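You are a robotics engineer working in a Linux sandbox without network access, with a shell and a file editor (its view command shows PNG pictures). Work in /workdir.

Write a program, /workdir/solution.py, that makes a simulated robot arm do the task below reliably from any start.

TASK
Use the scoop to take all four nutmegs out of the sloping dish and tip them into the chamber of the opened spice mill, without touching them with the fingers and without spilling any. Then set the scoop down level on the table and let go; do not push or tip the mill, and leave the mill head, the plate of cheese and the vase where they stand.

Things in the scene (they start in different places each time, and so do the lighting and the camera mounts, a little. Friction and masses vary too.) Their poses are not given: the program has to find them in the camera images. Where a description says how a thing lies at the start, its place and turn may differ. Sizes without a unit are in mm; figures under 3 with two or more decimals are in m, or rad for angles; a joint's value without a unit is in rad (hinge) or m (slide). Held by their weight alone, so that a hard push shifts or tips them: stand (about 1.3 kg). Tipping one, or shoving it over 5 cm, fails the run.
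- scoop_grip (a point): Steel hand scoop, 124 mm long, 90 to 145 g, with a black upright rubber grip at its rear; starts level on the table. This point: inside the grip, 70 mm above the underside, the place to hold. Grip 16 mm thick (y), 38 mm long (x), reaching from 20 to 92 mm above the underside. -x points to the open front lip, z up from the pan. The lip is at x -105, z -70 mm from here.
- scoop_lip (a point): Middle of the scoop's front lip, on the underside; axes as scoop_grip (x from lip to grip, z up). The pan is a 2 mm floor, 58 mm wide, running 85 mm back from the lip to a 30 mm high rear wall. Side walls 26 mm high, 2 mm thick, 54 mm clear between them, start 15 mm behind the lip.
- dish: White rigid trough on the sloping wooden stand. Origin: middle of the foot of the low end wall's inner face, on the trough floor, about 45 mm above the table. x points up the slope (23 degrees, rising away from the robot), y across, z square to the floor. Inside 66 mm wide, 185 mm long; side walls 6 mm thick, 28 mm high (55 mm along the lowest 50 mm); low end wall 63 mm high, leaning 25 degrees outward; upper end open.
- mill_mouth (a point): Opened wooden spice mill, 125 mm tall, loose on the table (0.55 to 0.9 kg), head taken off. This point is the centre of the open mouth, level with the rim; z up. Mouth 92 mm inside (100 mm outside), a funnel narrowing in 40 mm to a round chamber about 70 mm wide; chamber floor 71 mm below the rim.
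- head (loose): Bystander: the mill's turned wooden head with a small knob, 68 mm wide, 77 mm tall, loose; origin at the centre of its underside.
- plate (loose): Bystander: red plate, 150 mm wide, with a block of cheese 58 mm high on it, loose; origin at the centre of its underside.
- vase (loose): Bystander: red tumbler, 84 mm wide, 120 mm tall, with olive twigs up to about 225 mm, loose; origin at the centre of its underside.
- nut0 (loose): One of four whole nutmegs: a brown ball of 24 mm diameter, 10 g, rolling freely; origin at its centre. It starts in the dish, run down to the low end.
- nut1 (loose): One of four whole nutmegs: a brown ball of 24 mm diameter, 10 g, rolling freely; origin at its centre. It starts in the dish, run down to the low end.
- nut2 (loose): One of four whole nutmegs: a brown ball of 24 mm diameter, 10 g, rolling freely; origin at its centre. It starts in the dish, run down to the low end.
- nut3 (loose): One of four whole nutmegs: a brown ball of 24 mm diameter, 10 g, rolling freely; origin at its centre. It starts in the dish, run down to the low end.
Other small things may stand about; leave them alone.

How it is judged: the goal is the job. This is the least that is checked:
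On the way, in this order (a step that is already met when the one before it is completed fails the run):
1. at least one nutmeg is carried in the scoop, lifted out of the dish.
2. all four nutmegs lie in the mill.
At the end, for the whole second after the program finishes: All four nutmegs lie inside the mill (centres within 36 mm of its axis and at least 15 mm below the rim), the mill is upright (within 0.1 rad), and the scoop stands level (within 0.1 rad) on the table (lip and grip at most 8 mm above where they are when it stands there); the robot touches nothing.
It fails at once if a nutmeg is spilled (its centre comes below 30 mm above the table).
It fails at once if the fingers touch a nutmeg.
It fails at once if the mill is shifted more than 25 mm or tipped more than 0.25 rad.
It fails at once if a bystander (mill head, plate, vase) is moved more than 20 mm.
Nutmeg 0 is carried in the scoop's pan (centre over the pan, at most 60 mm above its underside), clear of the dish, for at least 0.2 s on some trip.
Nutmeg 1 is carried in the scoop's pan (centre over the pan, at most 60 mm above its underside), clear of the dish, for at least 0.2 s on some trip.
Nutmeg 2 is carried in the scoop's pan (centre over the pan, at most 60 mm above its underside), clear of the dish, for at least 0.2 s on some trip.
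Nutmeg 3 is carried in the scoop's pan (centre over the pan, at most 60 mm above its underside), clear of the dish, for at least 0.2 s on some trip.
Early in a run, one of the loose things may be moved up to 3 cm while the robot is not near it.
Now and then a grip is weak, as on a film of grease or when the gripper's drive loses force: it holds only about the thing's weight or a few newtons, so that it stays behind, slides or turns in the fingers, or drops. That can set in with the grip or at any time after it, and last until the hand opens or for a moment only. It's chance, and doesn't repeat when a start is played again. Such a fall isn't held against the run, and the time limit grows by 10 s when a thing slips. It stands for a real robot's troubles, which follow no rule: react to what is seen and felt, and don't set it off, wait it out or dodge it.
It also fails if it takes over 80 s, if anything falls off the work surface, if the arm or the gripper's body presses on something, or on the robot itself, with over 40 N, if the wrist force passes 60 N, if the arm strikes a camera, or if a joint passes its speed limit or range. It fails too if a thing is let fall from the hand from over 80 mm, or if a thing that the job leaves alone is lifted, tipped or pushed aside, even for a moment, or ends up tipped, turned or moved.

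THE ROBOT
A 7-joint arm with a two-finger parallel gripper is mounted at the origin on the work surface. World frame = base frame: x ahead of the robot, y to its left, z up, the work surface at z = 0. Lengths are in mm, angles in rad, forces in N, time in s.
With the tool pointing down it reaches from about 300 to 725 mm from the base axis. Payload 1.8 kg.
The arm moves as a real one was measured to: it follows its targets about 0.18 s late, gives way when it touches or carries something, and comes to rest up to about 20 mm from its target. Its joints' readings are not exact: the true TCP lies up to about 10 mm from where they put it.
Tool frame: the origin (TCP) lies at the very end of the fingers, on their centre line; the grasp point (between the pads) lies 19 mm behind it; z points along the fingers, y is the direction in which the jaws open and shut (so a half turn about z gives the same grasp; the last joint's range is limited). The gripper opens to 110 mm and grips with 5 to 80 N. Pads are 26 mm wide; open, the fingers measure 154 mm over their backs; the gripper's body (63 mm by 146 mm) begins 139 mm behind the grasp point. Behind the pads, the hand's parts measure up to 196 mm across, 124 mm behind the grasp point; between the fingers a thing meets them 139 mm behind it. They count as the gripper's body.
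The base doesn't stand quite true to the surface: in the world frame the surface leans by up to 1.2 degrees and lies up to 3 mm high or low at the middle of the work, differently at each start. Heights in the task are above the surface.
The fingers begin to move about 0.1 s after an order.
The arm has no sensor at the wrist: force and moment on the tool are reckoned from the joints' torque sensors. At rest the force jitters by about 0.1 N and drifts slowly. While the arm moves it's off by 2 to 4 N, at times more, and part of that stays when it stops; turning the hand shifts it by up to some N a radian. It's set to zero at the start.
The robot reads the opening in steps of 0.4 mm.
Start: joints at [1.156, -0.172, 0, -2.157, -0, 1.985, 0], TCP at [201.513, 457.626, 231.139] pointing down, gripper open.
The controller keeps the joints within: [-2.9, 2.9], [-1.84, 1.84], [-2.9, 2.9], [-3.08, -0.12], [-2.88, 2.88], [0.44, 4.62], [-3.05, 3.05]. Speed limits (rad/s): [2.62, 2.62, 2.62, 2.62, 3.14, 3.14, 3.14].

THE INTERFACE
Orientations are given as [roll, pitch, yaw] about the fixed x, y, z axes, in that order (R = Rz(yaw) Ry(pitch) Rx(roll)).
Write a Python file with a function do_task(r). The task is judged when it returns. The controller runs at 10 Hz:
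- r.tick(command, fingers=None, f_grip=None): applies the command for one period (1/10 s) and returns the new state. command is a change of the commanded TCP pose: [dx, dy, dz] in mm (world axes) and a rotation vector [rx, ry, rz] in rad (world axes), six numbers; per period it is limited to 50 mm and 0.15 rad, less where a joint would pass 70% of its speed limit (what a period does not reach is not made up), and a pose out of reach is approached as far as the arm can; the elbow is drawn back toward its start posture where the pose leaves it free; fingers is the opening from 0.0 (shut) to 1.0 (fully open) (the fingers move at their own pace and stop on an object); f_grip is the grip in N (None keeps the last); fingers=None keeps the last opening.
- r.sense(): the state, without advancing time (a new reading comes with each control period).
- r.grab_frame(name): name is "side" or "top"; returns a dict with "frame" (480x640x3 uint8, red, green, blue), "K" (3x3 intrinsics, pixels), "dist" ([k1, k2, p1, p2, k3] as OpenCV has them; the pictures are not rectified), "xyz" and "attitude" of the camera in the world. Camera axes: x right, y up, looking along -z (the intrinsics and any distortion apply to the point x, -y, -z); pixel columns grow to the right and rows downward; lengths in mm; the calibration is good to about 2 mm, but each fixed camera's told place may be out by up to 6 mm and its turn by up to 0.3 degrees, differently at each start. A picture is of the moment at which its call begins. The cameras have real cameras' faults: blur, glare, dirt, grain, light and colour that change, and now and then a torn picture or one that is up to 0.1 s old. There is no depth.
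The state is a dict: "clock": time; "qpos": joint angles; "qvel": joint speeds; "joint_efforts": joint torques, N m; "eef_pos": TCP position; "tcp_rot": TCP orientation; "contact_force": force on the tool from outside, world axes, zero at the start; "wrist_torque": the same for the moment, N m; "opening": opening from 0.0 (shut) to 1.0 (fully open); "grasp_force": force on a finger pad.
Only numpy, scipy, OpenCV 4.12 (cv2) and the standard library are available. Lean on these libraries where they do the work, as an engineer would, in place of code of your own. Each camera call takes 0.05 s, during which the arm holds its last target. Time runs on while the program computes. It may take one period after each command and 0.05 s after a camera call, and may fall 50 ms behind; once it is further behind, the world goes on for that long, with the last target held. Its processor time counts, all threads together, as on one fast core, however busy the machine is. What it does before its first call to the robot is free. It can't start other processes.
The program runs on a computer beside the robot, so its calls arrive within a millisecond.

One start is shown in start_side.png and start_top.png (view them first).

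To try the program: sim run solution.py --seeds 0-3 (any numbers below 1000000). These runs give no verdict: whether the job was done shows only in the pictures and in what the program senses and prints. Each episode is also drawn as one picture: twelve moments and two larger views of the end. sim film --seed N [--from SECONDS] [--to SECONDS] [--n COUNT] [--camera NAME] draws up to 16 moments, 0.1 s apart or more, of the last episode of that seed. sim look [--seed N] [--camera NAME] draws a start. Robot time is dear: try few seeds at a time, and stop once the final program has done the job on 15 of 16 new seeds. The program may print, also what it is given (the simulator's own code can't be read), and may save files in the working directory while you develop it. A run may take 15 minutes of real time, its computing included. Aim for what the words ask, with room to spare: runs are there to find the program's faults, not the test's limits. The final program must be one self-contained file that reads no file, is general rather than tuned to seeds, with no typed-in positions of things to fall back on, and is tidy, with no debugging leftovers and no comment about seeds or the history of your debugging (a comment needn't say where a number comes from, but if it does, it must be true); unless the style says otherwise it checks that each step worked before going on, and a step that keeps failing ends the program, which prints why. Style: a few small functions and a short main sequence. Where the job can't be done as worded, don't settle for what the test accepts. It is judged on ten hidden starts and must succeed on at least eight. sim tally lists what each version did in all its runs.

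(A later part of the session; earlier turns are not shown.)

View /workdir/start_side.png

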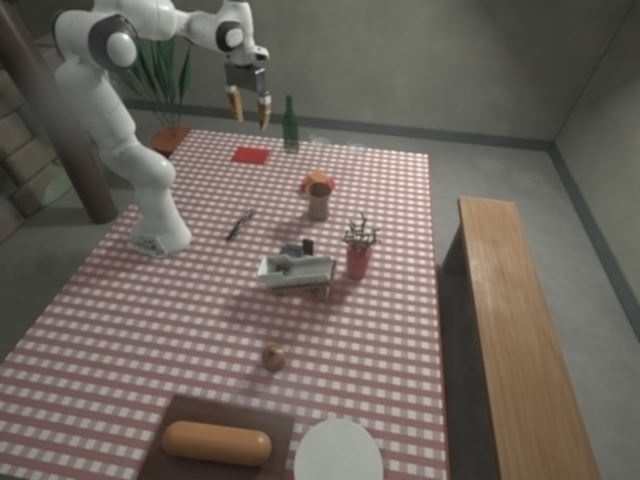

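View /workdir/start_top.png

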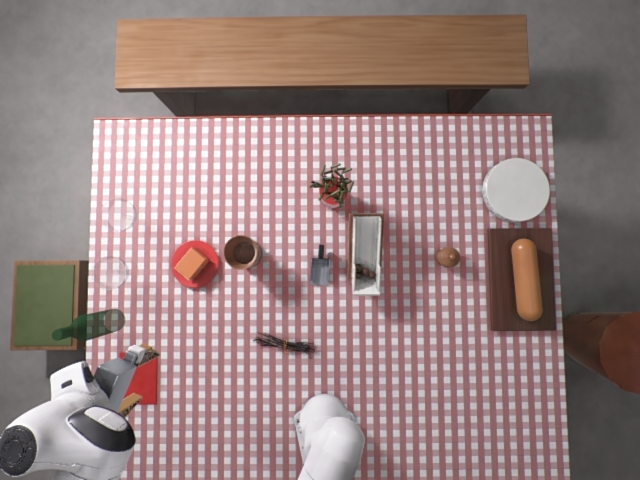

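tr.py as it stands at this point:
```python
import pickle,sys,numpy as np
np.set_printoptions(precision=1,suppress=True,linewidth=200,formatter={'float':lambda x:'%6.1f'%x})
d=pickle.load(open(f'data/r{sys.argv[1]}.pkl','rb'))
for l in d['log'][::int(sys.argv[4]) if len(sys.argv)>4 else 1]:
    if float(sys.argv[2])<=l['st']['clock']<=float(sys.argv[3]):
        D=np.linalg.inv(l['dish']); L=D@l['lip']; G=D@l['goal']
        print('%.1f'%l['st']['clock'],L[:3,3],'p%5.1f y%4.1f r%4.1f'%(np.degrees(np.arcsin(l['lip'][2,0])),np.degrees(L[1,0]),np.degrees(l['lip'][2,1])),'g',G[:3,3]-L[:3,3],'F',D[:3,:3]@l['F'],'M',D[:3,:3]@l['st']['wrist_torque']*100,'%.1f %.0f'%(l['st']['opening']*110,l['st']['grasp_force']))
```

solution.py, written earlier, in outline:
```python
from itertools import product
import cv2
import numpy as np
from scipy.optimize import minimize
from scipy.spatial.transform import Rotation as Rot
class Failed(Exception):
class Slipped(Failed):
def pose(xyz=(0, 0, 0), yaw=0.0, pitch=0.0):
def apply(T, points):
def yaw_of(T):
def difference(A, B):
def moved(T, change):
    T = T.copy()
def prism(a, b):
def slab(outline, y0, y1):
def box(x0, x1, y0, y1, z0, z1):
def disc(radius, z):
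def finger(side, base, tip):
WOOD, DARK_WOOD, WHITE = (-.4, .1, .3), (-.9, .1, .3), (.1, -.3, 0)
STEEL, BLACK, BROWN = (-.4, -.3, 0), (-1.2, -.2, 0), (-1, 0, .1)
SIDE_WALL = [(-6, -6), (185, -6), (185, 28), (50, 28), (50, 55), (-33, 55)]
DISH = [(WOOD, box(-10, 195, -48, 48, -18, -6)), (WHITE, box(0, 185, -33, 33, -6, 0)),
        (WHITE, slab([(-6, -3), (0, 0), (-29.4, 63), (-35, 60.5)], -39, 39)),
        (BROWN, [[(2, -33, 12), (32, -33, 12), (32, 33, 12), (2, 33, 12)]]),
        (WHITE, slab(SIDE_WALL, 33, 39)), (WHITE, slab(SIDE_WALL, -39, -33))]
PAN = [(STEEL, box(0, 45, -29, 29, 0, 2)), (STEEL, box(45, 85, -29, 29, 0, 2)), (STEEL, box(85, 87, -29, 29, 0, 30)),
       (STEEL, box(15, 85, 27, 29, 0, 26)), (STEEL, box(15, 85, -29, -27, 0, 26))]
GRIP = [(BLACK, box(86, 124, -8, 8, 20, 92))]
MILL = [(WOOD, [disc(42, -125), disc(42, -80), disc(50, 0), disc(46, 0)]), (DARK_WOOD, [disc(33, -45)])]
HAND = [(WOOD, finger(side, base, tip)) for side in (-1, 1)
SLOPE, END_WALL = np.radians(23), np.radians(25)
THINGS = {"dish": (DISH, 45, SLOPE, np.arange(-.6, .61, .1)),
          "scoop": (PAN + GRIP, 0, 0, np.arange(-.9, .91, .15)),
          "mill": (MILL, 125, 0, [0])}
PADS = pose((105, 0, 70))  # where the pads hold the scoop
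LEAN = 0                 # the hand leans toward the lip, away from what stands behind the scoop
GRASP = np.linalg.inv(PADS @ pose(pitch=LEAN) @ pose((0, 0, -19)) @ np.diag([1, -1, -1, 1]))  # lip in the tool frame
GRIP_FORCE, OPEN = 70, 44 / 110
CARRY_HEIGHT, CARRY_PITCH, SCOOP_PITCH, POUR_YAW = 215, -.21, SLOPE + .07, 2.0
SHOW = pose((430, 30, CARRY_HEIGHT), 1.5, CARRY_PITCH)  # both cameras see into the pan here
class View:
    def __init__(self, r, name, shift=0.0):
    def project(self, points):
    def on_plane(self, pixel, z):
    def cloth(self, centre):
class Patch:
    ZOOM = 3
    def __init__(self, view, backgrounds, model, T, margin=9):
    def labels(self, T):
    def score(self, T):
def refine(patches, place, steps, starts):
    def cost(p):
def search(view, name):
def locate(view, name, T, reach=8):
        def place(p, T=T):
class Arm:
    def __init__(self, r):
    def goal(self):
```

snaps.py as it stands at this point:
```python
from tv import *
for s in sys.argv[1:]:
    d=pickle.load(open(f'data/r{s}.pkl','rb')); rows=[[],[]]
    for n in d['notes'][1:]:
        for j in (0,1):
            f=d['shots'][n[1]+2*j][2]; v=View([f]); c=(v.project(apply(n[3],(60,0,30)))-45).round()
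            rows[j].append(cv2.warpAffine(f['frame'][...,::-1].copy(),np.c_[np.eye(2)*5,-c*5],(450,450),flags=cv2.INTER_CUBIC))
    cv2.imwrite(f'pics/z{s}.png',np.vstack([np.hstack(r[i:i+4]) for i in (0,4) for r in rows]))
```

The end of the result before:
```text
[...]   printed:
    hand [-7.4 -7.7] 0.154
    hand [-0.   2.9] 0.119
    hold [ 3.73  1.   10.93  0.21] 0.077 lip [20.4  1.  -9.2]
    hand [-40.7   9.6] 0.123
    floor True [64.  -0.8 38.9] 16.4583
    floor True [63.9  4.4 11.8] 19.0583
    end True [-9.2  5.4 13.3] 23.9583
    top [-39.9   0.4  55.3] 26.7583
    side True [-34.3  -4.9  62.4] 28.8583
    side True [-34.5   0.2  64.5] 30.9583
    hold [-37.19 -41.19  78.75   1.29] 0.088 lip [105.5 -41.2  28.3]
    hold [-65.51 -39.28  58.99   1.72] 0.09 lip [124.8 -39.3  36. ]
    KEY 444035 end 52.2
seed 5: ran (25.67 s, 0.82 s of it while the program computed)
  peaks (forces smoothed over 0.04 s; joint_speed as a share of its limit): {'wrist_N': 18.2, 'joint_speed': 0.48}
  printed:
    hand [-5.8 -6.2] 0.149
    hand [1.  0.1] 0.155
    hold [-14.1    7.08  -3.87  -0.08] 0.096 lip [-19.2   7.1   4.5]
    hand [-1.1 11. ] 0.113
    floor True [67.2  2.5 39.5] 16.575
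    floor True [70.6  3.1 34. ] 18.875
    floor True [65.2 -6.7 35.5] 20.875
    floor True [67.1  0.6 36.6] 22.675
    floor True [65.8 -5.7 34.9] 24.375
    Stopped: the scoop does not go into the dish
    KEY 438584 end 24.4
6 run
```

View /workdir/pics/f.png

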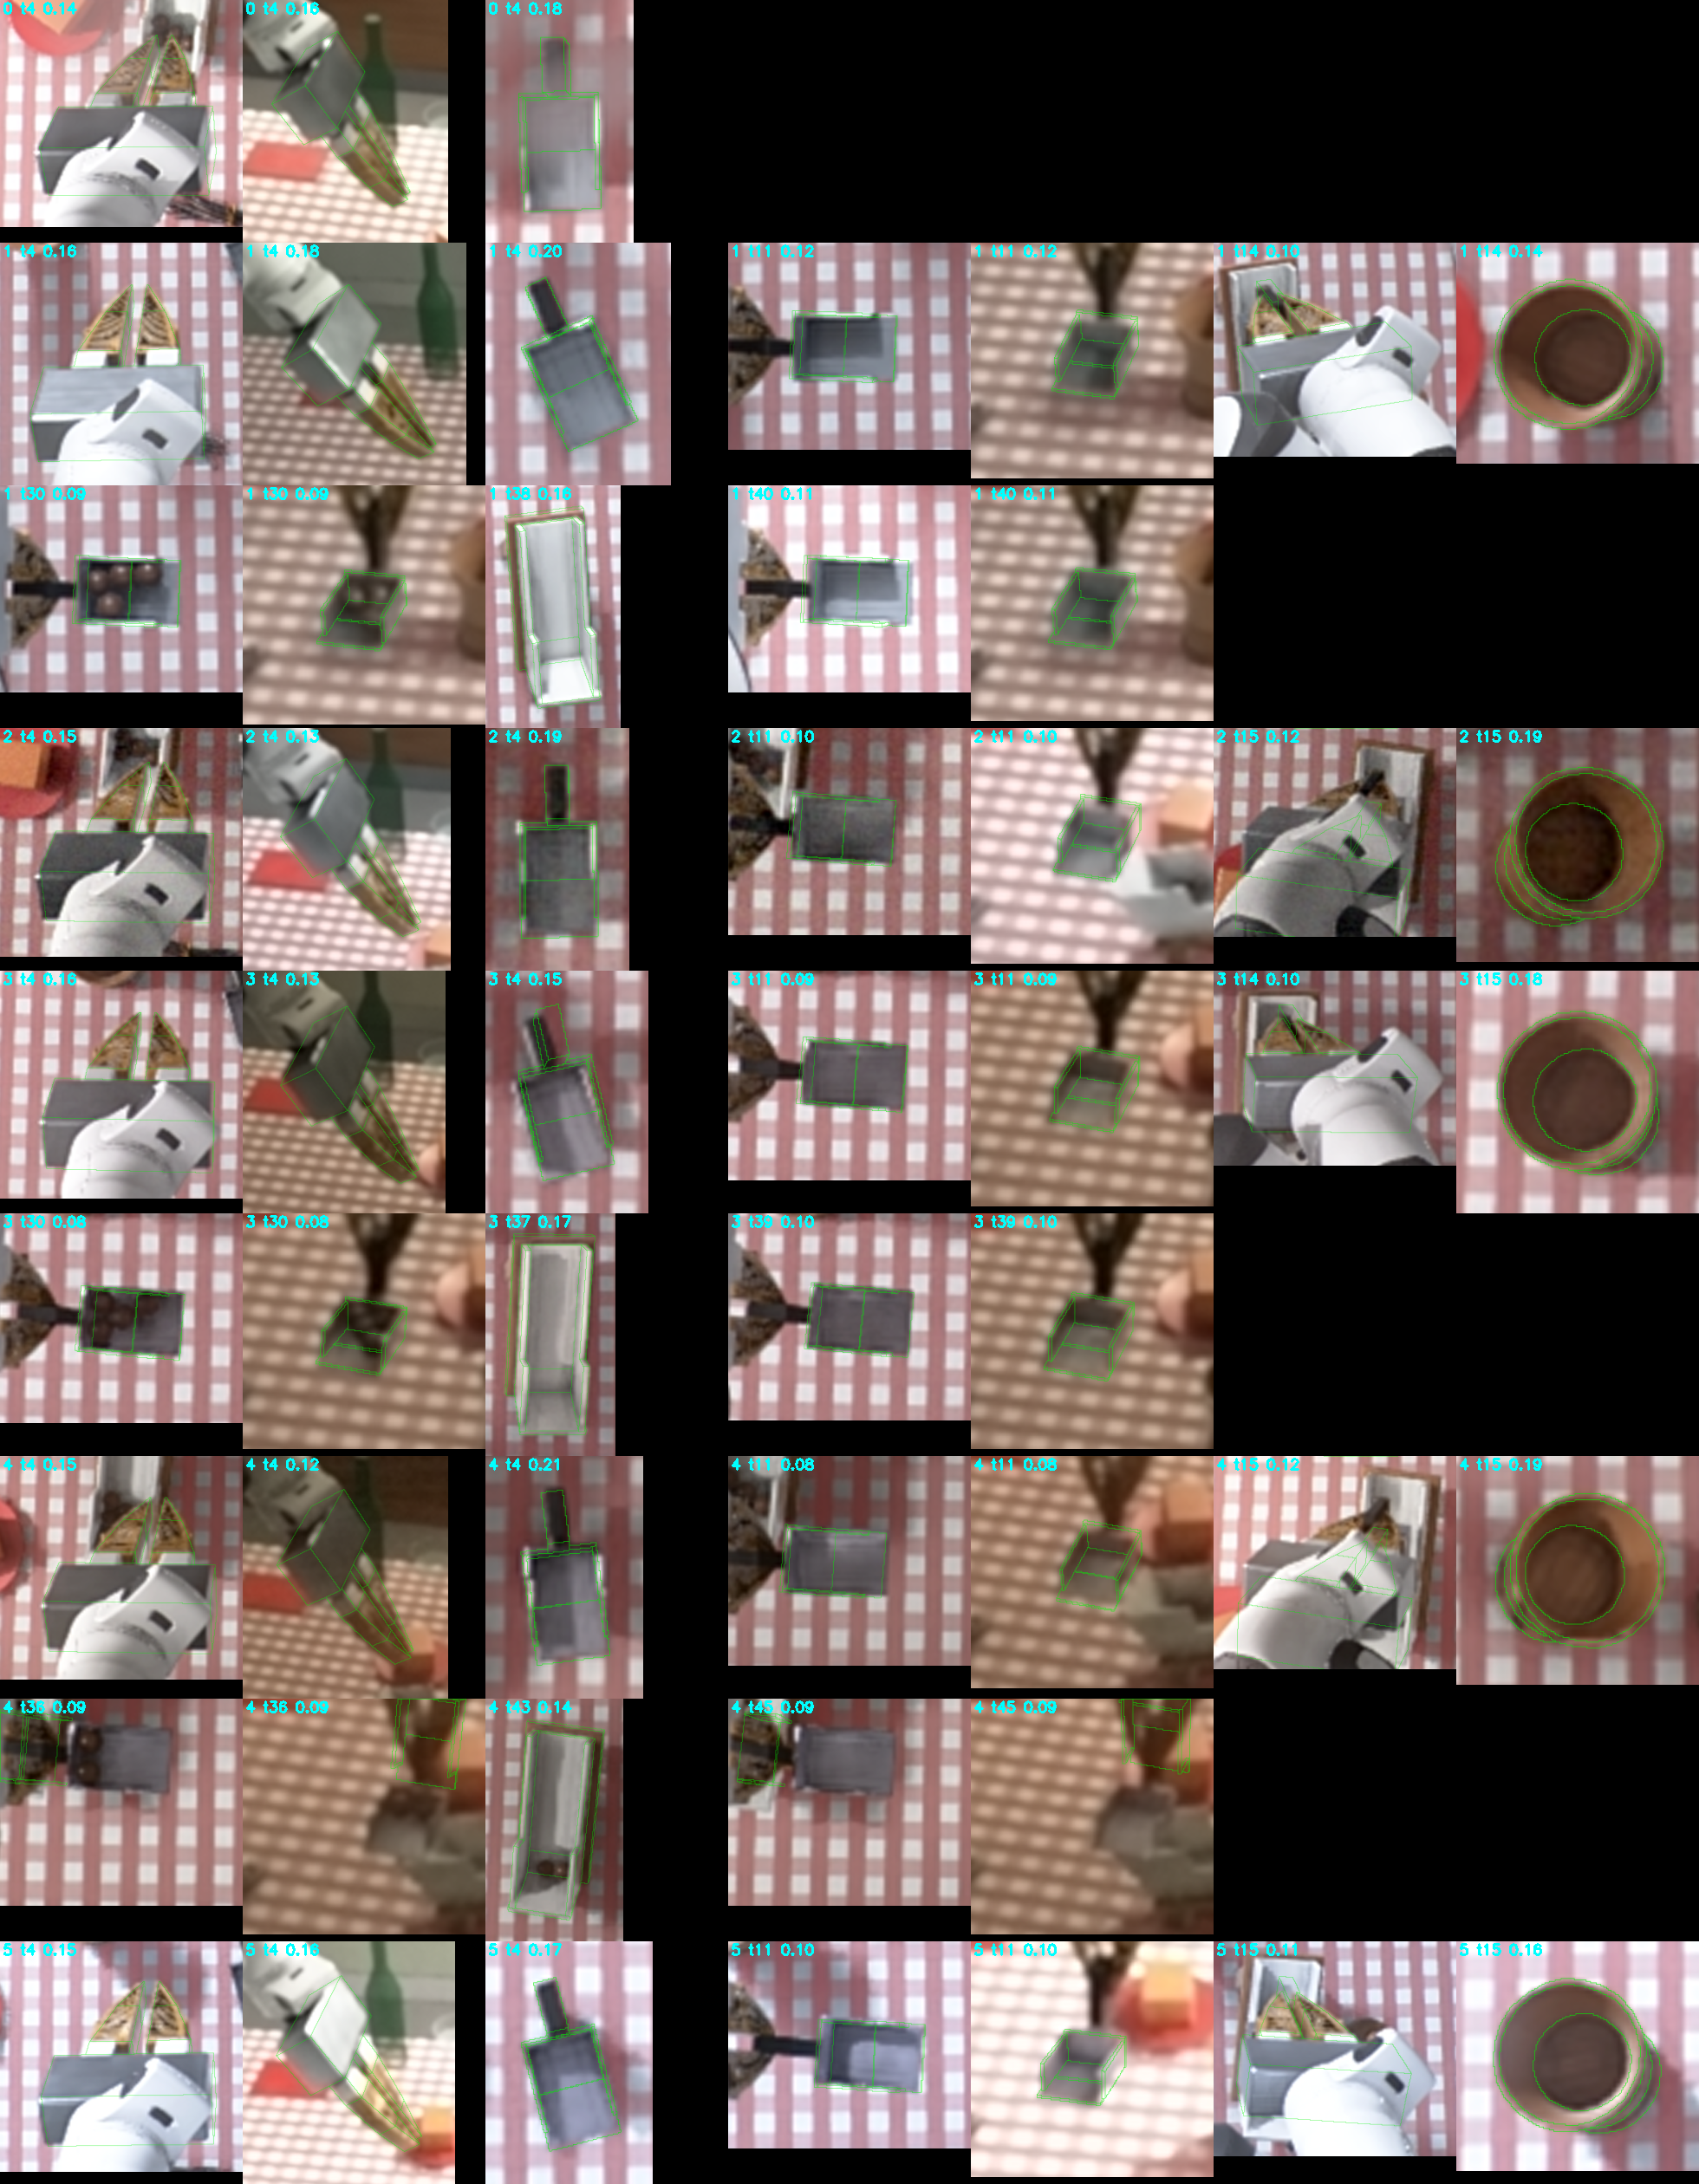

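```bash
cd /workdir; sim film --seed 0 --from 3 --to 8 --n 12 --camera side; cat > off.py <<'E'
import pickle,sys,time,warnings
import solution as S
from solution import *
np.set_printoptions(precision=1,suppress=True,linewidth=200)
class Play:
    def __init__(s,d,idx): s.it=iter(d['shots'][idx-2:idx+1])
    def grab_frame(s,n): return next(s.it)[2]
def load(s): return pickle.load(open(f'data/r{s}.pkl','rb'))
def view(d,idx,shift=0.): return View(Play(d,idx),'',shift)
def tcp(d,idx):
    st=d['shots'][idx][1]; return moved(np.eye(4),np.r_[st['eef_pos'],Rot.from_euler('xyz',st['tcp_rot']).as_rotvec()])
def draw(d,idx,v,model,T,c,n=60,f=8):
    c=(v.project(c)-n/2).round()
    im=cv2.warpAffine(d['shots'][idx][2]['frame'][...,::-1].copy(),np.c_[np.eye(2)*f,-c*f],(n*f,n*f),flags=cv2.INTER_CUBIC)
    lab=np.zeros(im.shape[:2],np.uint8); p=Patch(v,[v.image],model,T)
    for i,x in enumerate(np.split(p.points,p.cuts)): cv2.fillPoly(lab,[((v.project(apply(T,x))-c)*f*16).astype(np.int32)],i+1,8,4)
    e=(lab!=np.roll(lab,1,0))|(lab!=np.roll(lab,1,1)); im[e]=im[e]*.4+np.array([0,150,0]); return im
def sheet(ims,n,name='z'):
    ims=ims+[ims[0]*0]*(-len(ims)%n); cv2.imwrite(f'pics/{name}.png',np.vstack([np.hstack(ims[i:i+n]) for i in range(0,len(ims),n)]))
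E
cat > o1.py <<'E'
from off import *
ims=[]
grip = [(c, [apply(GRASP, f) for f in part]) for c, part in GRIP]
for s in (1,3,5,7,8,2,4):
    d=load(s); bg=view(d,2).image
    for idx,extra in ((8,[]),(20,grip)):
        v=view(d,idx);T=tcp(d,idx); R=[]
        for m in (extra+HAND,extra+HAND[:-1],extra+[HAND[i] for i in (0,1,3,4)]):
            patch=Patch(v,[bg,v.cloth(T[:3,3])],m,T,14)
            p,sc=refine([patch],lambda p:pose([*p,0])@T,[3,3],product(range(-14,15,7),repeat=2));R.append(p)
        print(s,T[:3,3],*R)
        if s in (1,3,8,5): ims.append(draw(d,idx,v,extra+HAND,pose([*R[0],0])@T,apply(T,(0,0,-90))))
    if s in (1,3,8,5):
        v=view(d,11);T=tcp(d,11);f=[f for f in d['fits'] if f['idx']==11][0]; ims.append(draw(d,11,v,HAND,pose([f['p'][0],0,f['p'][1]])@T,apply(T,(0,0,-90)),80,6))
sheet(ims,3)
E
python3 o1.py
```

View /workdir/pics/z.png

```bash
cd /workdir; ls -t pics | head -4; python3 tr.py 0 5 8 2; python3 tr.py 5 5 9 2
```

```text
picture: /workdir/pics/part_1_0.png
1 [423.3 117.4 244.3] [-8.9  3.9] [-7.5  3.1] [-7.3  3.3]
1 [ 590.5 -217.8  209.5] [-10.   13.6] [-9.  15.6] [-8.5 16. ]
3 [485.2  75.6 244.7] [-5.9 -5.5] [-5.8 -5.7] [-5.  -6.3]
3 [ 606.9 -203.7  209.1] [-5.1 -2.4] [-4.3  1.1] [-4.3 -0.6]
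5 [464.3 115.1 242.8] [-6.2 -4.3] [-4.9 -4.4] [-4.7 -4.5]
5 [ 530.8 -218.7  207.7] [-7.6  5.2] [-7.4  5.7] [-6.6  7.9]
7 [455.9 128.1 243.8] [-11.7  -5. ] [-11.9  -5.2] [-11.2  -5.4]
7 [ 599.  -153.6  211.6] [-10.3   1. ] [-8.4  4. ] [-7.9  1.3]
8 [428.9 168.8 243.5] [-6.5 -7.3] [-5.1 -8. ] [-4.9 -8. ]
8 [529.6 208.5 210.3] [-5.7 -8.5] [-5.  -9.5] [-4.3 -8.9]
2 [464.4 140.  243.1] [-0.3 -4.7] [ 0.8 -5.5] [ 0.7 -5.5]
2 [597.3 172.  208.2] [-6.5 -0.9] [-33.1  43.2] [-1.7 -2. ]
4 [502.3 134.1 243. ] [-8.4 -5.2] [-7.5 -6.9] [-7.5 -7.1]
4 [599.9 184.7 208.5] [-12.1  -3.8] [-9.6 -4.4] [-9.5 -1.9]
```

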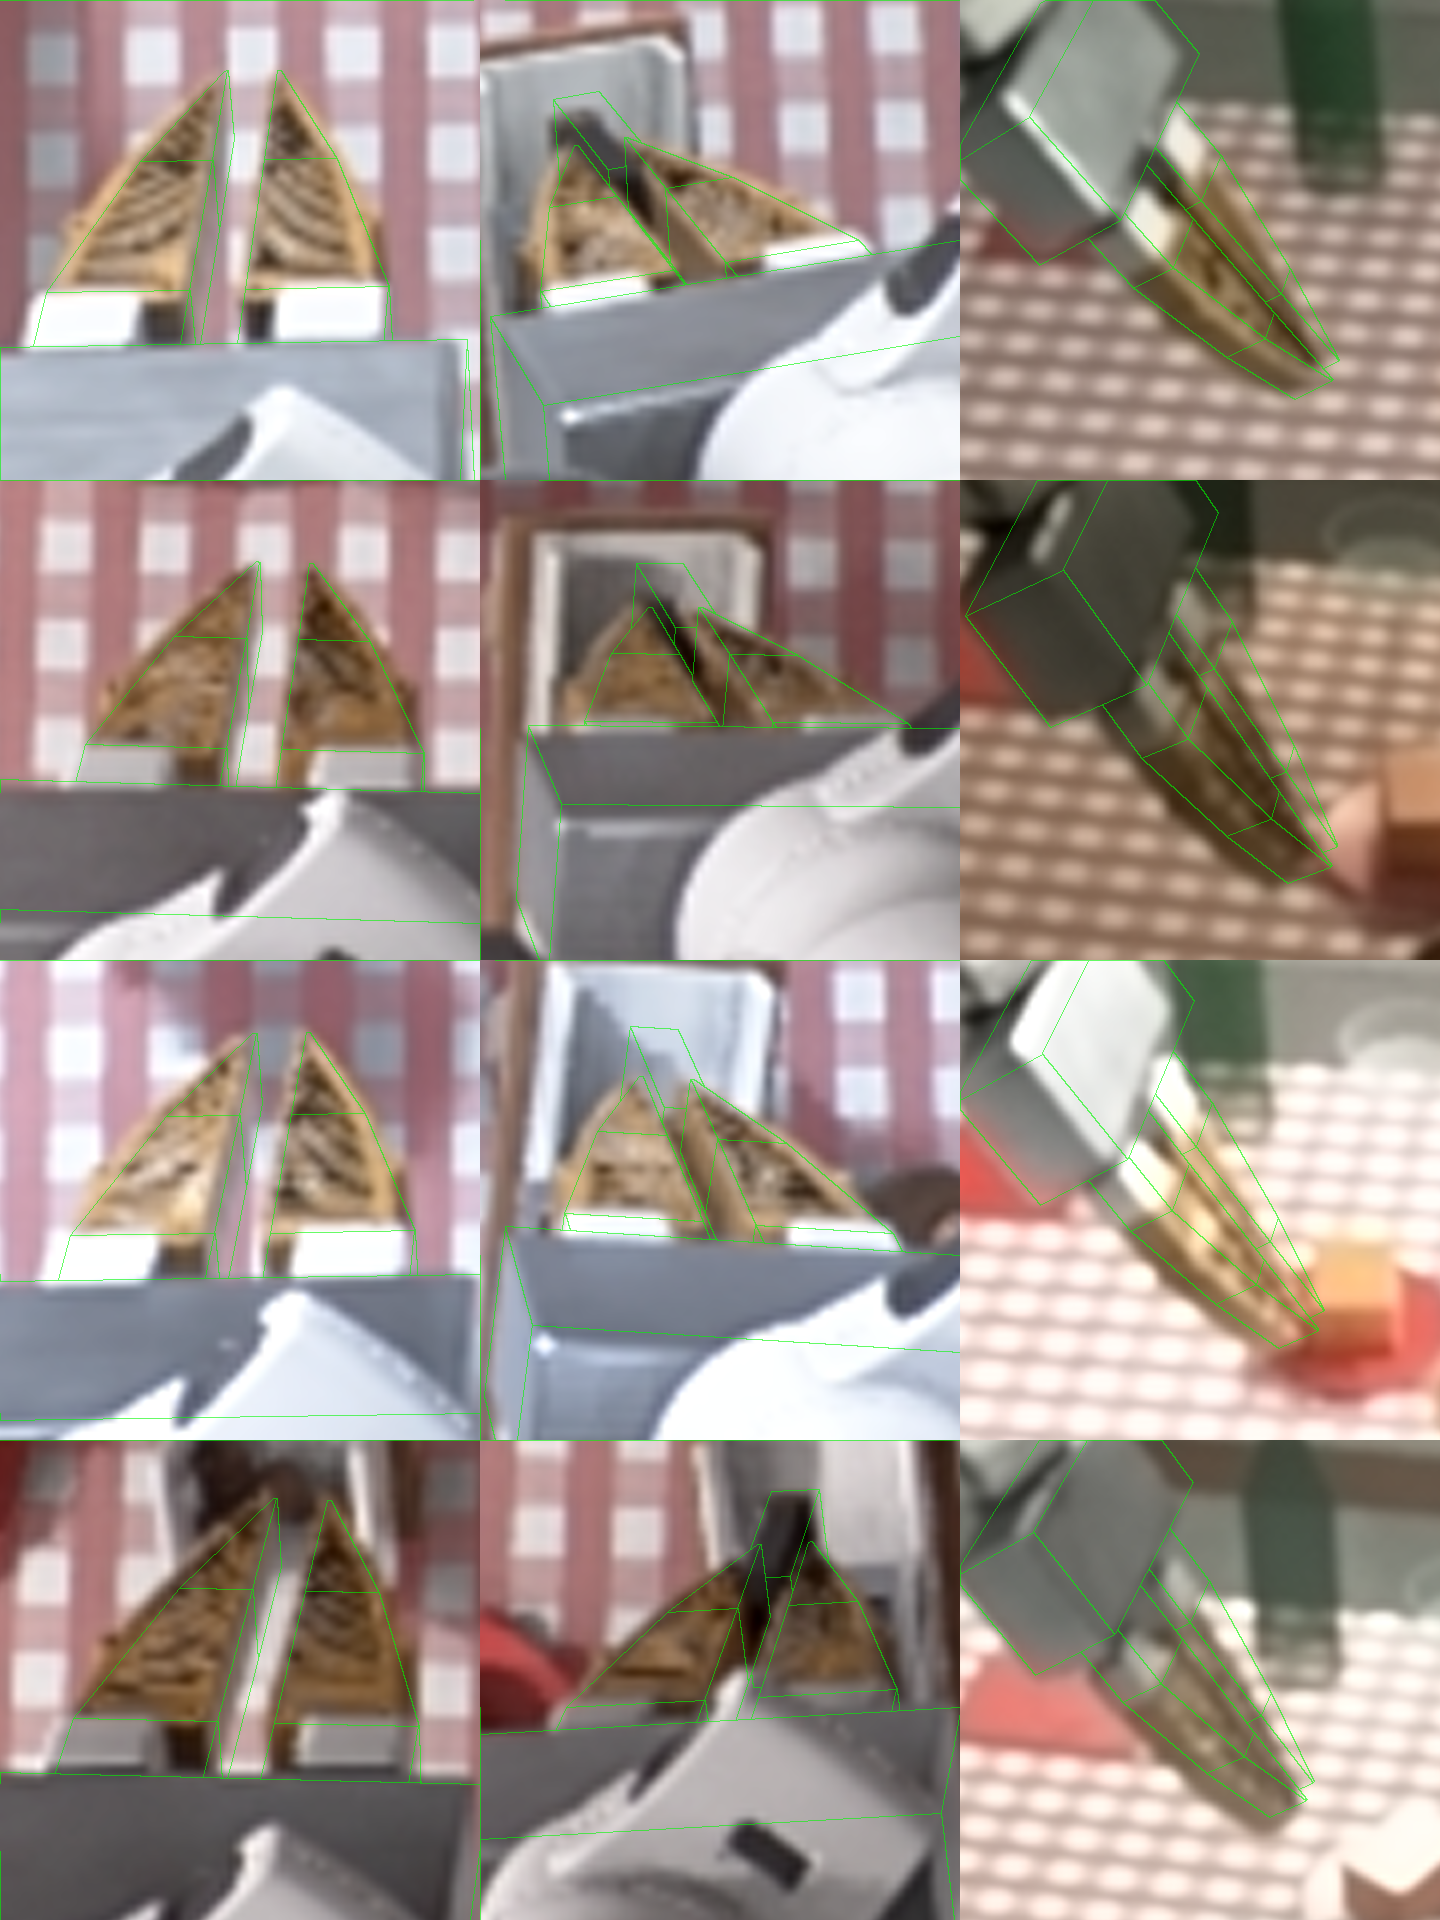

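```text
z.png
part_1_0.png
f.png
film_34_5.png
5.2 [   1.0 -156.4   31.9] p -0.7 y10.6 r-0.8 g [ -14.4    0.3  -10.3] F [   2.8   -3.2   -0.6] M [ -45.5  -52.3    6.1] 44.2 0
5.4 [  -7.7 -158.5   26.7] p -1.3 y10.4 r-0.4 g [  -7.5    2.4   -9.4] F [   3.3   -2.3   -1.1] M [ -36.8  -65.5   -1.3] 44.2 0
5.6 [ -14.5 -154.6   18.2] p -0.7 y10.9 r-0.3 g [  -0.8   -1.5   -0.8] F [   3.2   -2.3   -2.1] M [ -43.3  -69.4   -0.7] 44.2 0
5.8 [ -17.1 -154.3   13.7] p -0.4 y11.0 r-0.2 g [  -0.8   -1.8   -2.7] F [   2.8   -1.9   -1.7] M [ -37.2  -60.0   -1.8] 44.2 0
6.0 [ -15.7 -158.7   11.2] p -0.2 y10.3 r-0.1 g [  -8.5    2.6  -15.0] F [   3.8   -2.8   -1.2] M [ -48.8  -70.0    0.3] 44.2 0
6.2 [ -12.3 -156.0    3.9] p  1.1 y10.3 r 0.0 g [ -18.9   -0.1  -24.0] F [   8.8   -4.2    6.5] M [-125.5 -135.4   39.9] 44.2 5
6.4 [  -4.3 -154.2   -7.3] p  2.8 y10.7 r 0.0 g [ -31.7   -1.9  -24.3] F [  15.6   -4.3   12.2] M [-145.4 -269.5   50.6] 44.2 9
6.6 [   4.1 -152.5  -18.7] p  4.3 y10.8 r-0.0 g [ -40.8   -3.6  -14.6] F [  17.9   -3.3   12.9] M [-108.6 -361.6   42.8] 44.2 10
6.8 [   8.2 -151.2  -24.4] p  4.7 y10.9 r-0.1 g [ -44.9   -4.9   -8.9] F [  18.6   -2.9   12.1] M [ -93.2 -402.8   43.9] 44.2 10
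7.0 [  10.0 -150.7  -27.1] p  4.7 y10.8 r-0.1 g [ -46.7   -5.4   -6.2] F [  19.5   -2.4   12.6] M [ -81.0 -430.4   42.9] 44.2 11
7.2 [   8.0 -149.7  -29.8] p  4.4 y10.7 r-0.0 g [ -44.7   -6.4   -3.5] F [  20.2   -2.1   14.0] M [ -56.3 -405.7   10.9] 18.2 11
7.4 [   4.3 -141.6  -30.5] p  4.1 y10.4 r 0.7 g [ -41.0  -14.4   -2.8] F [  19.2    0.6   11.6] M [  67.1 -379.5  -57.4] 0.4 16
7.6 [  -1.0 -134.9  -31.8] p  3.7 y11.1 r 0.9 g [ -35.7  -21.2   -1.5] F [  18.8    5.3   12.5] M [ 201.4 -359.2 -115.5] 0.4 11
5.0 [  17.7  210.5   45.8] p  1.5 y16.6 r-1.3 g [  -4.6   -6.9    3.3] F [   3.7    0.6   -0.5] M [  24.4  -49.9  -48.6] 44.2 0
5.2 [  17.9  202.9   31.9] p -0.7 y17.5 r-1.0 g [ -14.4    0.7   -5.3] F [   3.2   -0.1    0.3] M [  10.0  -42.4  -20.2] 44.2 0
5.4 [   9.0  200.6   27.6] p -1.4 y17.3 r-0.1 g [ -11.7    3.0  -15.7] F [   3.1   -0.5   -0.9] M [ -21.9 -100.6  -28.4] 44.2 0
5.6 [   0.7  203.5   17.6] p -1.0 y17.5 r-0.0 g [  -3.4    0.2   -5.6] F [   2.6   -1.8   -1.5] M [ -49.5  -98.5   15.9] 44.2 0
5.8 [  -4.4  205.7   10.7] p -0.6 y17.8 r-0.0 g [   1.0   -2.1   -0.4] F [   2.3   -1.6   -0.6] M [ -42.7  -68.5   21.5] 44.2 0
6.0 [  -3.1  202.6    8.7] p -0.3 y17.3 r-0.1 g [  -5.1    1.0   -9.9] F [   2.4    0.5   -0.3] M [   7.9  -59.8  -42.9] 44.2 0
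6.2 [  -4.9  201.9    3.8] p  0.1 y17.1 r-0.0 g [ -10.3    1.7  -21.3] F [   2.4   -0.9    0.3] M [ -18.6  -54.7   -8.7] 44.2 0
6.4 [ -15.4  206.8  -12.8] p  0.1 y17.4 r 0.1 g [  -6.0   -3.2  -19.5] F [   1.8    0.2    0.1] M [  -0.5  -42.3  -22.4] 44.2 0
6.6 [ -24.6  205.4  -32.7] p -0.4 y17.5 r-0.0 g [   0.4   -1.8   -5.9] F [   1.5   -0.6   -2.0] M [ -31.0  -78.4    2.6] 44.2 0
6.8 [ -26.7  199.8  -42.2] p -0.4 y17.2 r-0.1 g [   2.6    3.8    3.6] F [   2.9   -1.3   -0.8] M [ -22.7  -71.3   -9.4] 44.2 0
7.0 [ -25.0  201.7  -41.9] p -0.1 y17.4 r-0.0 g [   0.9    1.9    3.2] F [   1.0   -0.7   -1.3] M [ -27.7  -58.7    3.4] 44.2 0
7.2 [ -23.1  207.0  -40.5] p  0.2 y17.9 r 0.1 g [  -1.1   -3.4    1.9] F [   1.4   -1.5   -0.9] M [ -50.6  -61.7   35.2] 44.2 0
7.4 [ -22.4  205.1  -40.3] p  0.3 y17.6 r 0.2 g [  -1.7   -1.5    1.6] F [   1.4   -0.8   -1.9] M [ -31.6  -75.8    4.1] 13.0 70
7.6 [ -22.4  202.3  -40.4] p  0.3 y17.2 r 0.3 g [  -1.7    1.3    1.8] F [   1.7   -0.4   -1.3] M [ -18.4  -70.3  -19.0] 13.0 70
7.8 [ -22.6  204.7  -40.4] p  0.3 y17.5 r 0.3 g [   0.4   -1.1    6.5] F [   1.5   -1.6   -0.6] M [ -65.5  -59.1   25.1] 13.0 70
8.0 [ -20.1  207.7  -38.4] p  0.6 y17.9 r 0.3 g [  11.2   -4.1   35.5] F [   1.3   -0.3   -3.4] M [ -28.3  -94.1   -4.3] 13.0 70
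8.2 [ -11.2  204.9  -12.2] p  0.1 y17.9 r 0.3 g [  21.3   -1.3   54.0] F [   0.2   -0.7   -4.0] M [ -33.9  -79.7    2.3] 13.0 70
8.4 [  11.2  203.0   38.9] p  0.2 y17.5 r 0.4 g [  15.8    0.6   43.1] F [   2.4    0.1   -2.9] M [ -19.5 -117.5  -39.2] 13.0 70
8.6 [  30.9  205.8   85.6] p  1.0 y17.6 r 0.2 g [   3.5   -2.2   13.8] F [   2.3   -1.6   -0.1] M [ -45.3  -67.2   23.5] 13.0 70
8.8 [  33.8  206.4  102.9] p  0.8 y17.8 r 0.1 g [   1.7   -1.3   -1.5] F [   1.6   -1.0   -0.6] M [ -29.7  -53.4    7.9] 13.0 70
```

View /workdir/pics/part_1_0.png

```bash
cd /workdir; python3 tr.py 1 23.5 27 1; echo; python3 tr.py 3 23.8 27 1
cat > o2.py <<'E'
from off import *
from multiprocessing import Pool
def hand(g):
    gap,t0,t1,t2,t3,z1,z2,z3,w,pw,pz,ptop,mi=g
    def fin(side,base,tip,inner=gap):
        o=[(inner,base[1]),(gap+base[0],base[1]),(gap+tip[0],tip[1]),(inner,tip[1])][::side]
        return prism(*([(x,side*y,z) for y,z in o] for x in (w,-w)))
    return [(WOOD,fin(s,*a)) for s in (-1,1) for a in (((t1,z1),(t0,0)),((t2,z2),(t1,z1)),((t2,z3),(t2,z2)),((t3,pz),(t3,z3),mi))]+[(STEEL,box(-pw,pw,-73,73,ptop,pz))]
g=np.array([8,1,22,41,41,-50,-95,-115,13,27,-158,-220,18.])
data=[]
for s in (0,1,2,3,4,5,7,8):
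    d=load(s)
    for idx,b,ax in ((8,2,[0,1]),(11,5,[0,2])):
        v=view(d,idx);T=tcp(d,idx);f=[f for f in d['fits'] if f['idx']==idx][0]
        A=np.eye(3)[ax]; T=pose(f['p']@A)@T
        data.append((Patch(v,[view(d,b).image,v.cloth(T[:3,3])],hand(g),T,8),T,A))
def job(a):
    g,i=a; p,T,A=data[i]; q=Patch.__new__(Patch); q.__dict__=dict(p.__dict__)
    eye=apply(np.linalg.inv(T),p.view.eye)
    F=[np.array(f,float) for _,part in hand(g) for f in part]; F=[f for f in F if np.cross(f[1]-f[0],f[2]-f[1])@(eye-f[0])>0]
    q.points,q.cuts=np.vstack(F),np.cumsum([len(f) for f in F])[:-1]
    return refine([q],lambda p:pose(p@A)@T,[1.5,1.5],[(0,0)])
P=Pool(4)
def ev(g): return np.mean([r[1] for r in P.map(job,[(g,i) for i in range(len(data))])])
best=ev(g)
for st in (3,2,2,1):
    for k in range(len(g)):
        for sg in (1,-1):
            while True:
                h=g.copy();h[k]+=sg*st*(2 if g[k]<0 else .7);e=ev(h)
                if e>best+1e-4: g,best=h,e
                else: break
    print(g,best)
print(np.array([r[0] for r in P.map(job,[(g,i) for i in range(len(data))])]).reshape(-1,4))
E
OMP_NUM_THREADS=1 python3 o2.py
```

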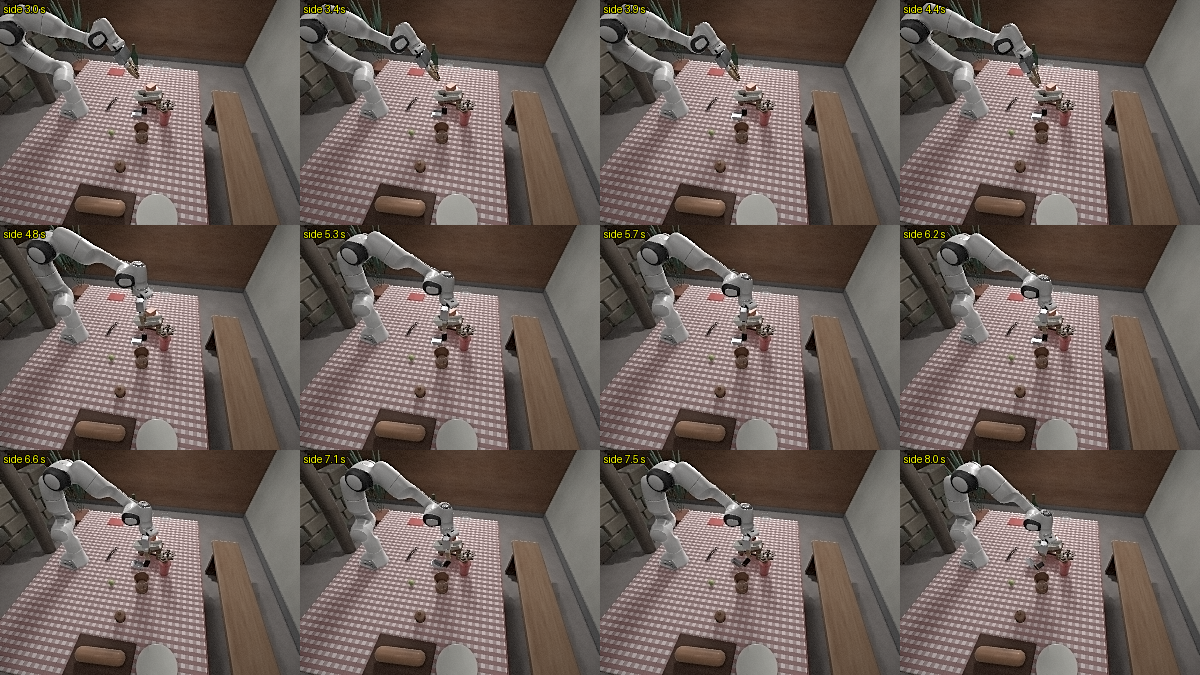

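```text
23.6 [ -24.0    1.2   42.2] p -2.4 y-0.2 r 0.4 g [  -7.6   -1.0   -2.6] F [   3.5    1.8    1.1] M [  55.5  -36.2  -42.6] 13.7 70
23.7 [ -24.1    1.2   42.2] p -3.3 y-0.2 r 0.2 g [  -8.1   -1.1   -0.4] F [   3.4    0.9    1.1] M [  44.2  -49.4  -40.3] 13.7 70
23.8 [ -24.2    1.2   42.5] p -4.3 y-0.0 r 0.1 g [  -7.0   -1.1   -0.2] F [   3.4    0.4    0.2] M [  33.4  -67.7  -40.7] 13.7 70
23.9 [ -24.1    1.2   43.2] p -5.2 y 0.1 r 0.1 g [  -6.2   -1.0   -0.5] F [   3.2    0.4    1.3] M [  37.0  -44.3  -45.9] 13.7 70
24.0 [ -24.2    1.2   44.2] p -5.7 y 0.1 r 0.3 g [  -5.1   -1.0   -1.0] F [   2.9    1.0   -0.2] M [  50.3  -59.4  -49.8] 13.7 70
24.1 [ -24.5    1.2   45.0] p -6.1 y 0.0 r 0.4 g [  -4.0   -2.6   -1.5] F [   1.9    1.1   -0.9] M [  53.7  -55.9  -54.3] 13.7 70
24.2 [ -24.4    1.1   45.1] p -6.3 y-0.1 r 0.5 g [  -3.8   -4.1   -1.4] F [   1.4    1.4    0.5] M [  59.0  -32.7  -62.8] 13.7 70
24.3 [ -24.4    1.1   45.1] p -6.3 y-0.1 r 0.4 g [  -3.4   -5.5   -1.2] F [   1.3    1.8    0.6] M [  63.1  -37.3  -62.9] 13.7 70
24.4 [ -24.4    1.0   45.1] p -6.3 y-0.1 r 0.4 g [  -3.0   -6.7   -1.0] F [   1.3    1.9    0.4] M [  68.2  -38.9  -68.3] 13.7 70
24.5 [ -24.4    1.0   45.1] p -6.3 y-0.1 r 0.4 g [  -2.7   -7.8   -0.9] F [   1.2    2.1    0.4] M [  71.5  -40.5  -70.4] 13.7 70
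24.6 [ -24.4    0.9   45.1] p -6.3 y-0.1 r 0.4 g [  -2.4   -5.2   -0.8] F [   1.5    2.3    0.1] M [  76.8  -46.6  -76.7] 13.7 70
24.7 [ -24.4    0.9   45.1] p -6.3 y-0.1 r 0.4 g [  -2.0   -2.7   -0.6] F [   1.5    2.2   -0.0] M [  75.8  -47.3  -76.2] 13.7 70
24.8 [ -24.2    1.0   45.1] p -6.3 y-0.1 r 0.4 g [  -1.8   -0.2   -0.4] F [   0.9    2.0    0.2] M [  68.5  -29.4  -67.0] 13.7 70
24.9 [ -23.8    1.0   45.4] p -6.3 y-0.0 r 0.3 g [  -2.1    2.2   -0.6] F [   1.0    0.7    0.4] M [  49.5  -26.2  -60.6] 13.7 70
25.0 [ -22.6    1.2   46.1] p -6.3 y 0.0 r 0.1 g [  -3.1    4.4   -1.2] F [   1.4    1.1   -0.7] M [  42.5  -22.5  -40.9] 13.7 70
25.1 [ -20.8    1.3   47.1] p -6.2 y 0.2 r-0.1 g [  -4.6    6.7   -2.2] F [   1.3    0.2   -0.6] M [  25.0  -25.4  -28.3] 13.7 70
25.2 [ -19.3    1.6   48.4] p -6.1 y 0.3 r-0.2 g [  -6.0    8.6   -3.3] F [   2.2   -0.0    0.0] M [  11.4  -34.6   -5.6] 13.7 70
25.3 [ -18.4    1.8   49.5] p -6.0 y 0.3 r-0.3 g [  -6.3   10.4   -4.2] F [   2.2    0.3    0.5] M [   7.0  -33.3    4.2] 13.7 70
25.4 [ -18.0    2.0   50.3] p -5.9 y 0.3 r-0.3 g [  -6.0   12.3   -4.7] F [   2.0    0.2    0.0] M [   5.5  -29.5    5.5] 13.7 70
25.5 [ -17.5    2.7   50.4] p -5.9 y 0.2 r-0.3 g [  -5.9   13.8   -4.5] F [   1.8   -0.4    0.3] M [   1.4  -28.3    4.2] 13.7 70
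25.6 [ -17.0    3.8   50.1] p -5.9 y 0.1 r-0.4 g [  -5.9   14.5   -4.0] F [   1.6   -0.5   -0.2] M [   2.1  -25.4   -0.1] 13.7 70
25.7 [ -16.4    4.9   49.9] p -5.9 y 0.1 r-0.4 g [  -6.2   15.2   -3.6] F [   1.2   -2.6    0.2] M [ -67.9    0.9   48.0] 13.7 70
25.8 [ -16.3    4.9   49.9] p -5.9 y 0.2 r-0.4 g [  -5.9   16.1   -3.5] F [   1.5   -2.4    0.1] M [ -56.4   -5.2   41.8] 13.7 70
25.9 [ -16.3    4.9   49.9] p -5.9 y 0.2 r-0.4 g [  -5.5   17.1   -3.3] F [   1.3   -2.1   -0.1] M [ -55.2   -5.3   39.8] 13.7 70
26.0 [ -16.3    4.9   49.9] p -5.9 y 0.2 r-0.4 g [  -0.1   -0.5   -0.7] F [   1.4   -2.1   -0.3] M [ -50.2   -8.1   38.4] 13.7 70
26.1 [ -16.3    4.9   49.9] p -5.9 y 0.2 r-0.4 g [  -0.9   -1.5   -1.0] F [   1.5   -2.4   -0.4] M [ -57.8   -4.8   41.8] 13.7 70
26.2 [ -16.3    4.9   49.9] p -5.9 y 0.1 r-0.4 g [  -1.3   -2.0   -1.2] F [   1.1   -2.4   -0.2] M [ -57.4   -2.1   40.7] 13.7 70
26.3 [ -16.3    5.0   49.9] p -5.9 y 0.1 r-0.4 g [  -0.5   -2.0    0.6] F [   1.3   -2.1   -0.3] M [ -53.4   -0.6   39.7] 13.7 70
26.4 [ -16.4    5.0   50.0] p -5.9 y 0.1 r-0.4 g [   1.5   -2.1    5.3] F [   1.7   -2.4   -0.6] M [ -65.7  -18.4   45.6] 13.7 70
26.5 [ -16.6    5.2   50.8] p -6.1 y 0.0 r-0.4 g [   4.6   -2.2   11.1] F [   1.9   -2.9   -1.1] M [ -75.6  -59.5   44.5] 13.7 70
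26.6 [ -17.2    5.3   54.9] p -6.9 y-0.0 r-0.2 g [   8.3   -2.4   14.6] F [   1.2   -2.8   -1.6] M [ -70.0  -48.4   44.3] 13.7 70
26.7 [ -16.5    5.3   61.7] p -8.1 y-0.0 r 0.0 g [  10.9   -2.4   15.3] F [   1.6   -3.2   -0.7] M [ -70.0  -53.2   41.3] 13.7 70
26.8 [ -13.6    5.3   70.0] p -9.3 y 0.0 r 0.2 g [  10.8   -2.3   13.7] F [   0.7   -3.2   -0.4] M [ -65.0  -41.6   36.2] 13.7 70
26.9 [  -8.2    6.5   77.9] p-10.3 y 0.0 r 0.3 g [   7.4   -3.6   10.5] F [   1.4   -1.5   -0.3] M [ -30.7  -50.0   23.0] 13.7 70
27.0 [  -1.8    6.7   83.7] p-10.8 y 0.1 r 0.2 g [   1.8   -3.8    6.5] F [   0.9   -1.1   -0.7] M [ -21.1  -41.7   23.0] 13.7 70

23.9 [ -15.1   -1.2   40.6] p -1.6 y 0.1 r 0.1 g [ -18.3    0.7   -2.1] F [   3.2   -2.3    0.5] M [-107.4 -136.8   43.6] 13.7 70
23.9 [ -16.2   -1.3   42.4] p -2.9 y 0.1 r 0.1 g [ -18.1    0.7   -1.8] F [   3.7   -1.8    0.1] M [-105.2 -146.3   49.0] 13.7 70
24.1 [ -17.3   -1.3   44.1] p -4.2 y 0.1 r 0.1 g [ -16.0    0.7   -3.1] F [   4.6   -3.0   -0.4] M [-113.3 -147.8   53.0] 13.7 70
24.1 [ -17.9   -1.4   44.8] p -5.2 y 0.1 r 0.1 g [ -14.2    0.5   -3.3] F [   2.8   -2.2   -0.5] M [ -98.9 -110.6   50.6] 13.7 70
24.2 [ -18.1   -1.4   45.0] p -5.7 y 0.1 r 0.2 g [ -13.5    0.4   -3.2] F [   1.9   -1.6    0.0] M [ -91.2 -108.1   51.0] 13.7 70
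24.4 [ -18.3   -1.4   45.5] p -6.1 y 0.1 r 0.2 g [ -12.7   -2.1   -3.5] F [   2.0   -1.0   -0.4] M [ -84.7 -118.0   47.0] 13.7 70
24.4 [ -18.4   -1.4   45.6] p -6.2 y 0.1 r 0.2 g [ -12.2   -4.5   -3.4] F [   1.7   -0.9   -0.5] M [ -71.1 -106.6   39.8] 13.7 70
24.6 [ -18.4   -1.4   45.6] p -6.2 y 0.1 r 0.2 g [ -11.8   -6.9   -3.2] F [   1.5   -0.6   -0.6] M [ -66.0 -104.8   35.2] 13.7 70
24.6 [ -18.5   -1.6   45.7] p -6.2 y 0.1 r 0.2 g [ -11.5   -9.1   -3.2] F [   1.9    0.5   -0.8] M [ -28.5 -110.8   11.0] 13.7 70
24.8 [ -18.5   -1.7   45.7] p -6.2 y 0.0 r 0.2 g [ -11.1  -10.7   -3.0] F [   1.7    1.2   -0.3] M [  -6.1 -106.3   -4.2] 13.7 70
24.9 [ -18.6   -2.0   45.7] p -6.2 y 0.0 r 0.2 g [ -10.7  -12.0   -2.9] F [   1.8    1.9   -0.4] M [  13.1 -104.0  -22.0] 13.7 70
24.9 [ -18.7   -2.4   45.8] p -6.2 y-0.0 r 0.2 g [ -10.2  -12.7   -2.8] F [   2.0    2.5   -0.2] M [  25.4  -94.1  -32.8] 13.7 70
25.1 [ -18.7   -2.9   45.9] p -6.1 y-0.1 r 0.2 g [  -9.6   -9.7   -2.7] F [   2.1    3.2    0.2] M [  33.2  -88.7  -35.4] 13.7 70
25.1 [ -18.7   -3.1   46.0] p -6.1 y-0.1 r 0.2 g [  -9.0   -7.1   -2.5] F [   1.8    3.2    0.2] M [  25.7  -82.1  -26.0] 13.7 70
25.2 [ -18.7   -3.1   46.1] p -6.1 y-0.1 r 0.2 g [  -8.6   -4.5   -2.3] F [   1.2    3.0   -0.3] M [  24.2  -72.2  -25.4] 13.7 70
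25.4 [ -18.6   -3.1   46.1] p -6.1 y-0.1 r 0.2 g [  -8.5   -2.1   -2.2] F [   0.3    2.3   -0.4] M [  13.1  -55.0  -13.2] 13.7 70
25.4 [ -18.5   -2.8   46.1] p -6.1 y-0.1 r 0.2 g [  -8.8    0.2   -2.3] F [  -0.5    1.7   -0.5] M [  -5.6  -35.0    2.5] 13.7 70
25.6 [ -18.5   -2.1   46.0] p -6.1 y 0.0 r 0.2 g [  -9.3    2.0   -2.5] F [  -0.4    1.2   -1.0] M [ -11.6  -45.3    7.3] 13.7 70
25.6 [ -18.6   -1.5   46.4] p -6.2 y 0.1 r 0.1 g [  -9.7    3.8   -3.1] F [  -0.2   -1.2   -2.0] M [ -83.4  -76.8   47.8] 13.7 70
25.8 [ -19.0   -1.4   47.3] p -6.2 y 0.1 r-0.0 g [  -9.9    5.3   -4.2] F [   0.7   -2.2   -2.2] M [-108.0 -100.9   60.4] 13.7 70
25.9 [ -19.6   -1.2   48.4] p -6.2 y 0.1 r-0.1 g [   1.2   -0.3   -0.7] F [   1.7   -3.3   -2.7] M [-127.6 -116.1   71.8] 13.7 70
25.9 [ -19.8   -1.2   49.1] p -6.2 y 0.0 r-0.1 g [   2.9   -0.6   -1.3] F [   1.0   -2.6   -2.6] M [-120.9  -99.7   69.9] 13.7 70
26.1 [ -19.8   -1.2   49.1] p -6.2 y 0.0 r-0.2 g [   3.7   -0.7   -1.3] F [   1.2   -2.9   -2.4] M [-119.3  -98.8   69.7] 13.7 70
26.1 [ -19.8   -1.2   49.1] p -6.2 y 0.0 r-0.2 g [   4.5   -0.7    0.5] F [   1.2   -2.7   -2.6] M [-119.6  -95.9   71.4] 13.7 70
26.2 [ -19.8   -1.2   49.1] p -6.2 y 0.0 r-0.2 g [   6.4   -0.7    5.2] F [   0.6   -2.7   -2.7] M [-119.9  -91.5   69.7] 13.7 70
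26.4 [ -19.8   -1.2   50.3] p -6.5 y 0.1 r-0.3 g [   9.2   -0.7   10.7] F [  -0.4   -2.7   -3.3] M [-129.5  -96.3   78.9] 13.7 70
26.4 [ -19.6   -1.3   55.3] p -7.4 y 0.1 r-0.3 g [  12.3   -0.6   13.3] F [  -0.8   -2.6   -3.8] M [-133.1  -83.1   87.3] 13.7 70
26.6 [ -17.8   -1.3   62.6] p -8.7 y 0.1 r-0.2 g [  13.7   -0.5   13.5] F [  -0.6   -3.5   -4.0] M [-137.1  -77.1   91.8] 13.7 70
26.6 [ -14.3   -1.3   70.5] p -9.8 y 0.1 r-0.1 g [  13.0   -0.5   12.3] F [  -1.3   -3.3   -3.3] M [-124.5  -65.8   89.2] 13.7 70
26.8 [  -9.6   -1.2   77.6] p-10.5 y 0.1 r 0.1 g [  10.3   -0.7    9.9] F [  -1.7   -3.4   -3.2] M [-117.7  -61.5   86.3] 13.7 70
26.9 [  -4.9   -1.0   83.6] p-11.0 y 0.1 r 0.1 g [   6.4   -0.8    5.7] F [  -1.0   -3.1   -2.3] M [-109.5  -66.9   81.8] 13.7 70
26.9 [  -1.5    0.5   88.2] p-11.4 y 0.0 r 0.2 g [   4.7   -2.3    4.4] F [   0.2    0.2   -1.6] M [ -11.0  -72.4    0.0] 13.7 70
[   8.     3.1   26.2   38.9   41.   -44.  -101.  -115.    13.    24.9 -158.  -256.    18. ] 0.16665170895871378
[   8.     3.1   26.2   38.9   41.   -48.  -101.  -115.    13.    22.1 -154.  -256.    18. ] 0.16779109752063212
[   8.     3.1   26.2   38.9   41.   -48.  -101.  -115.    13.    22.1 -154.  -256.    18. ] 0.16779109752063212
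[   8.     3.1   26.2   38.9   41.   -48.   -99.  -115.    13.    22.1 -154.  -256.    18. ] 0.16790253712991765
[[  0.9   0.6  -4.4   1.8]
 [  0.3   0.5 -12.   10.6]
 [  0.8   0.1 -10.9   7.9]
 [ -0.2   0.9  -8.6  -0.2]
 [ -0.3   2.1 -10.7   0.5]
 [  0.5   2.5  -7.3   0.4]
 [ -0.4  -0.  -13.5  -1.9]
 [  0.4   0.5  -4.   -5.4]]
```

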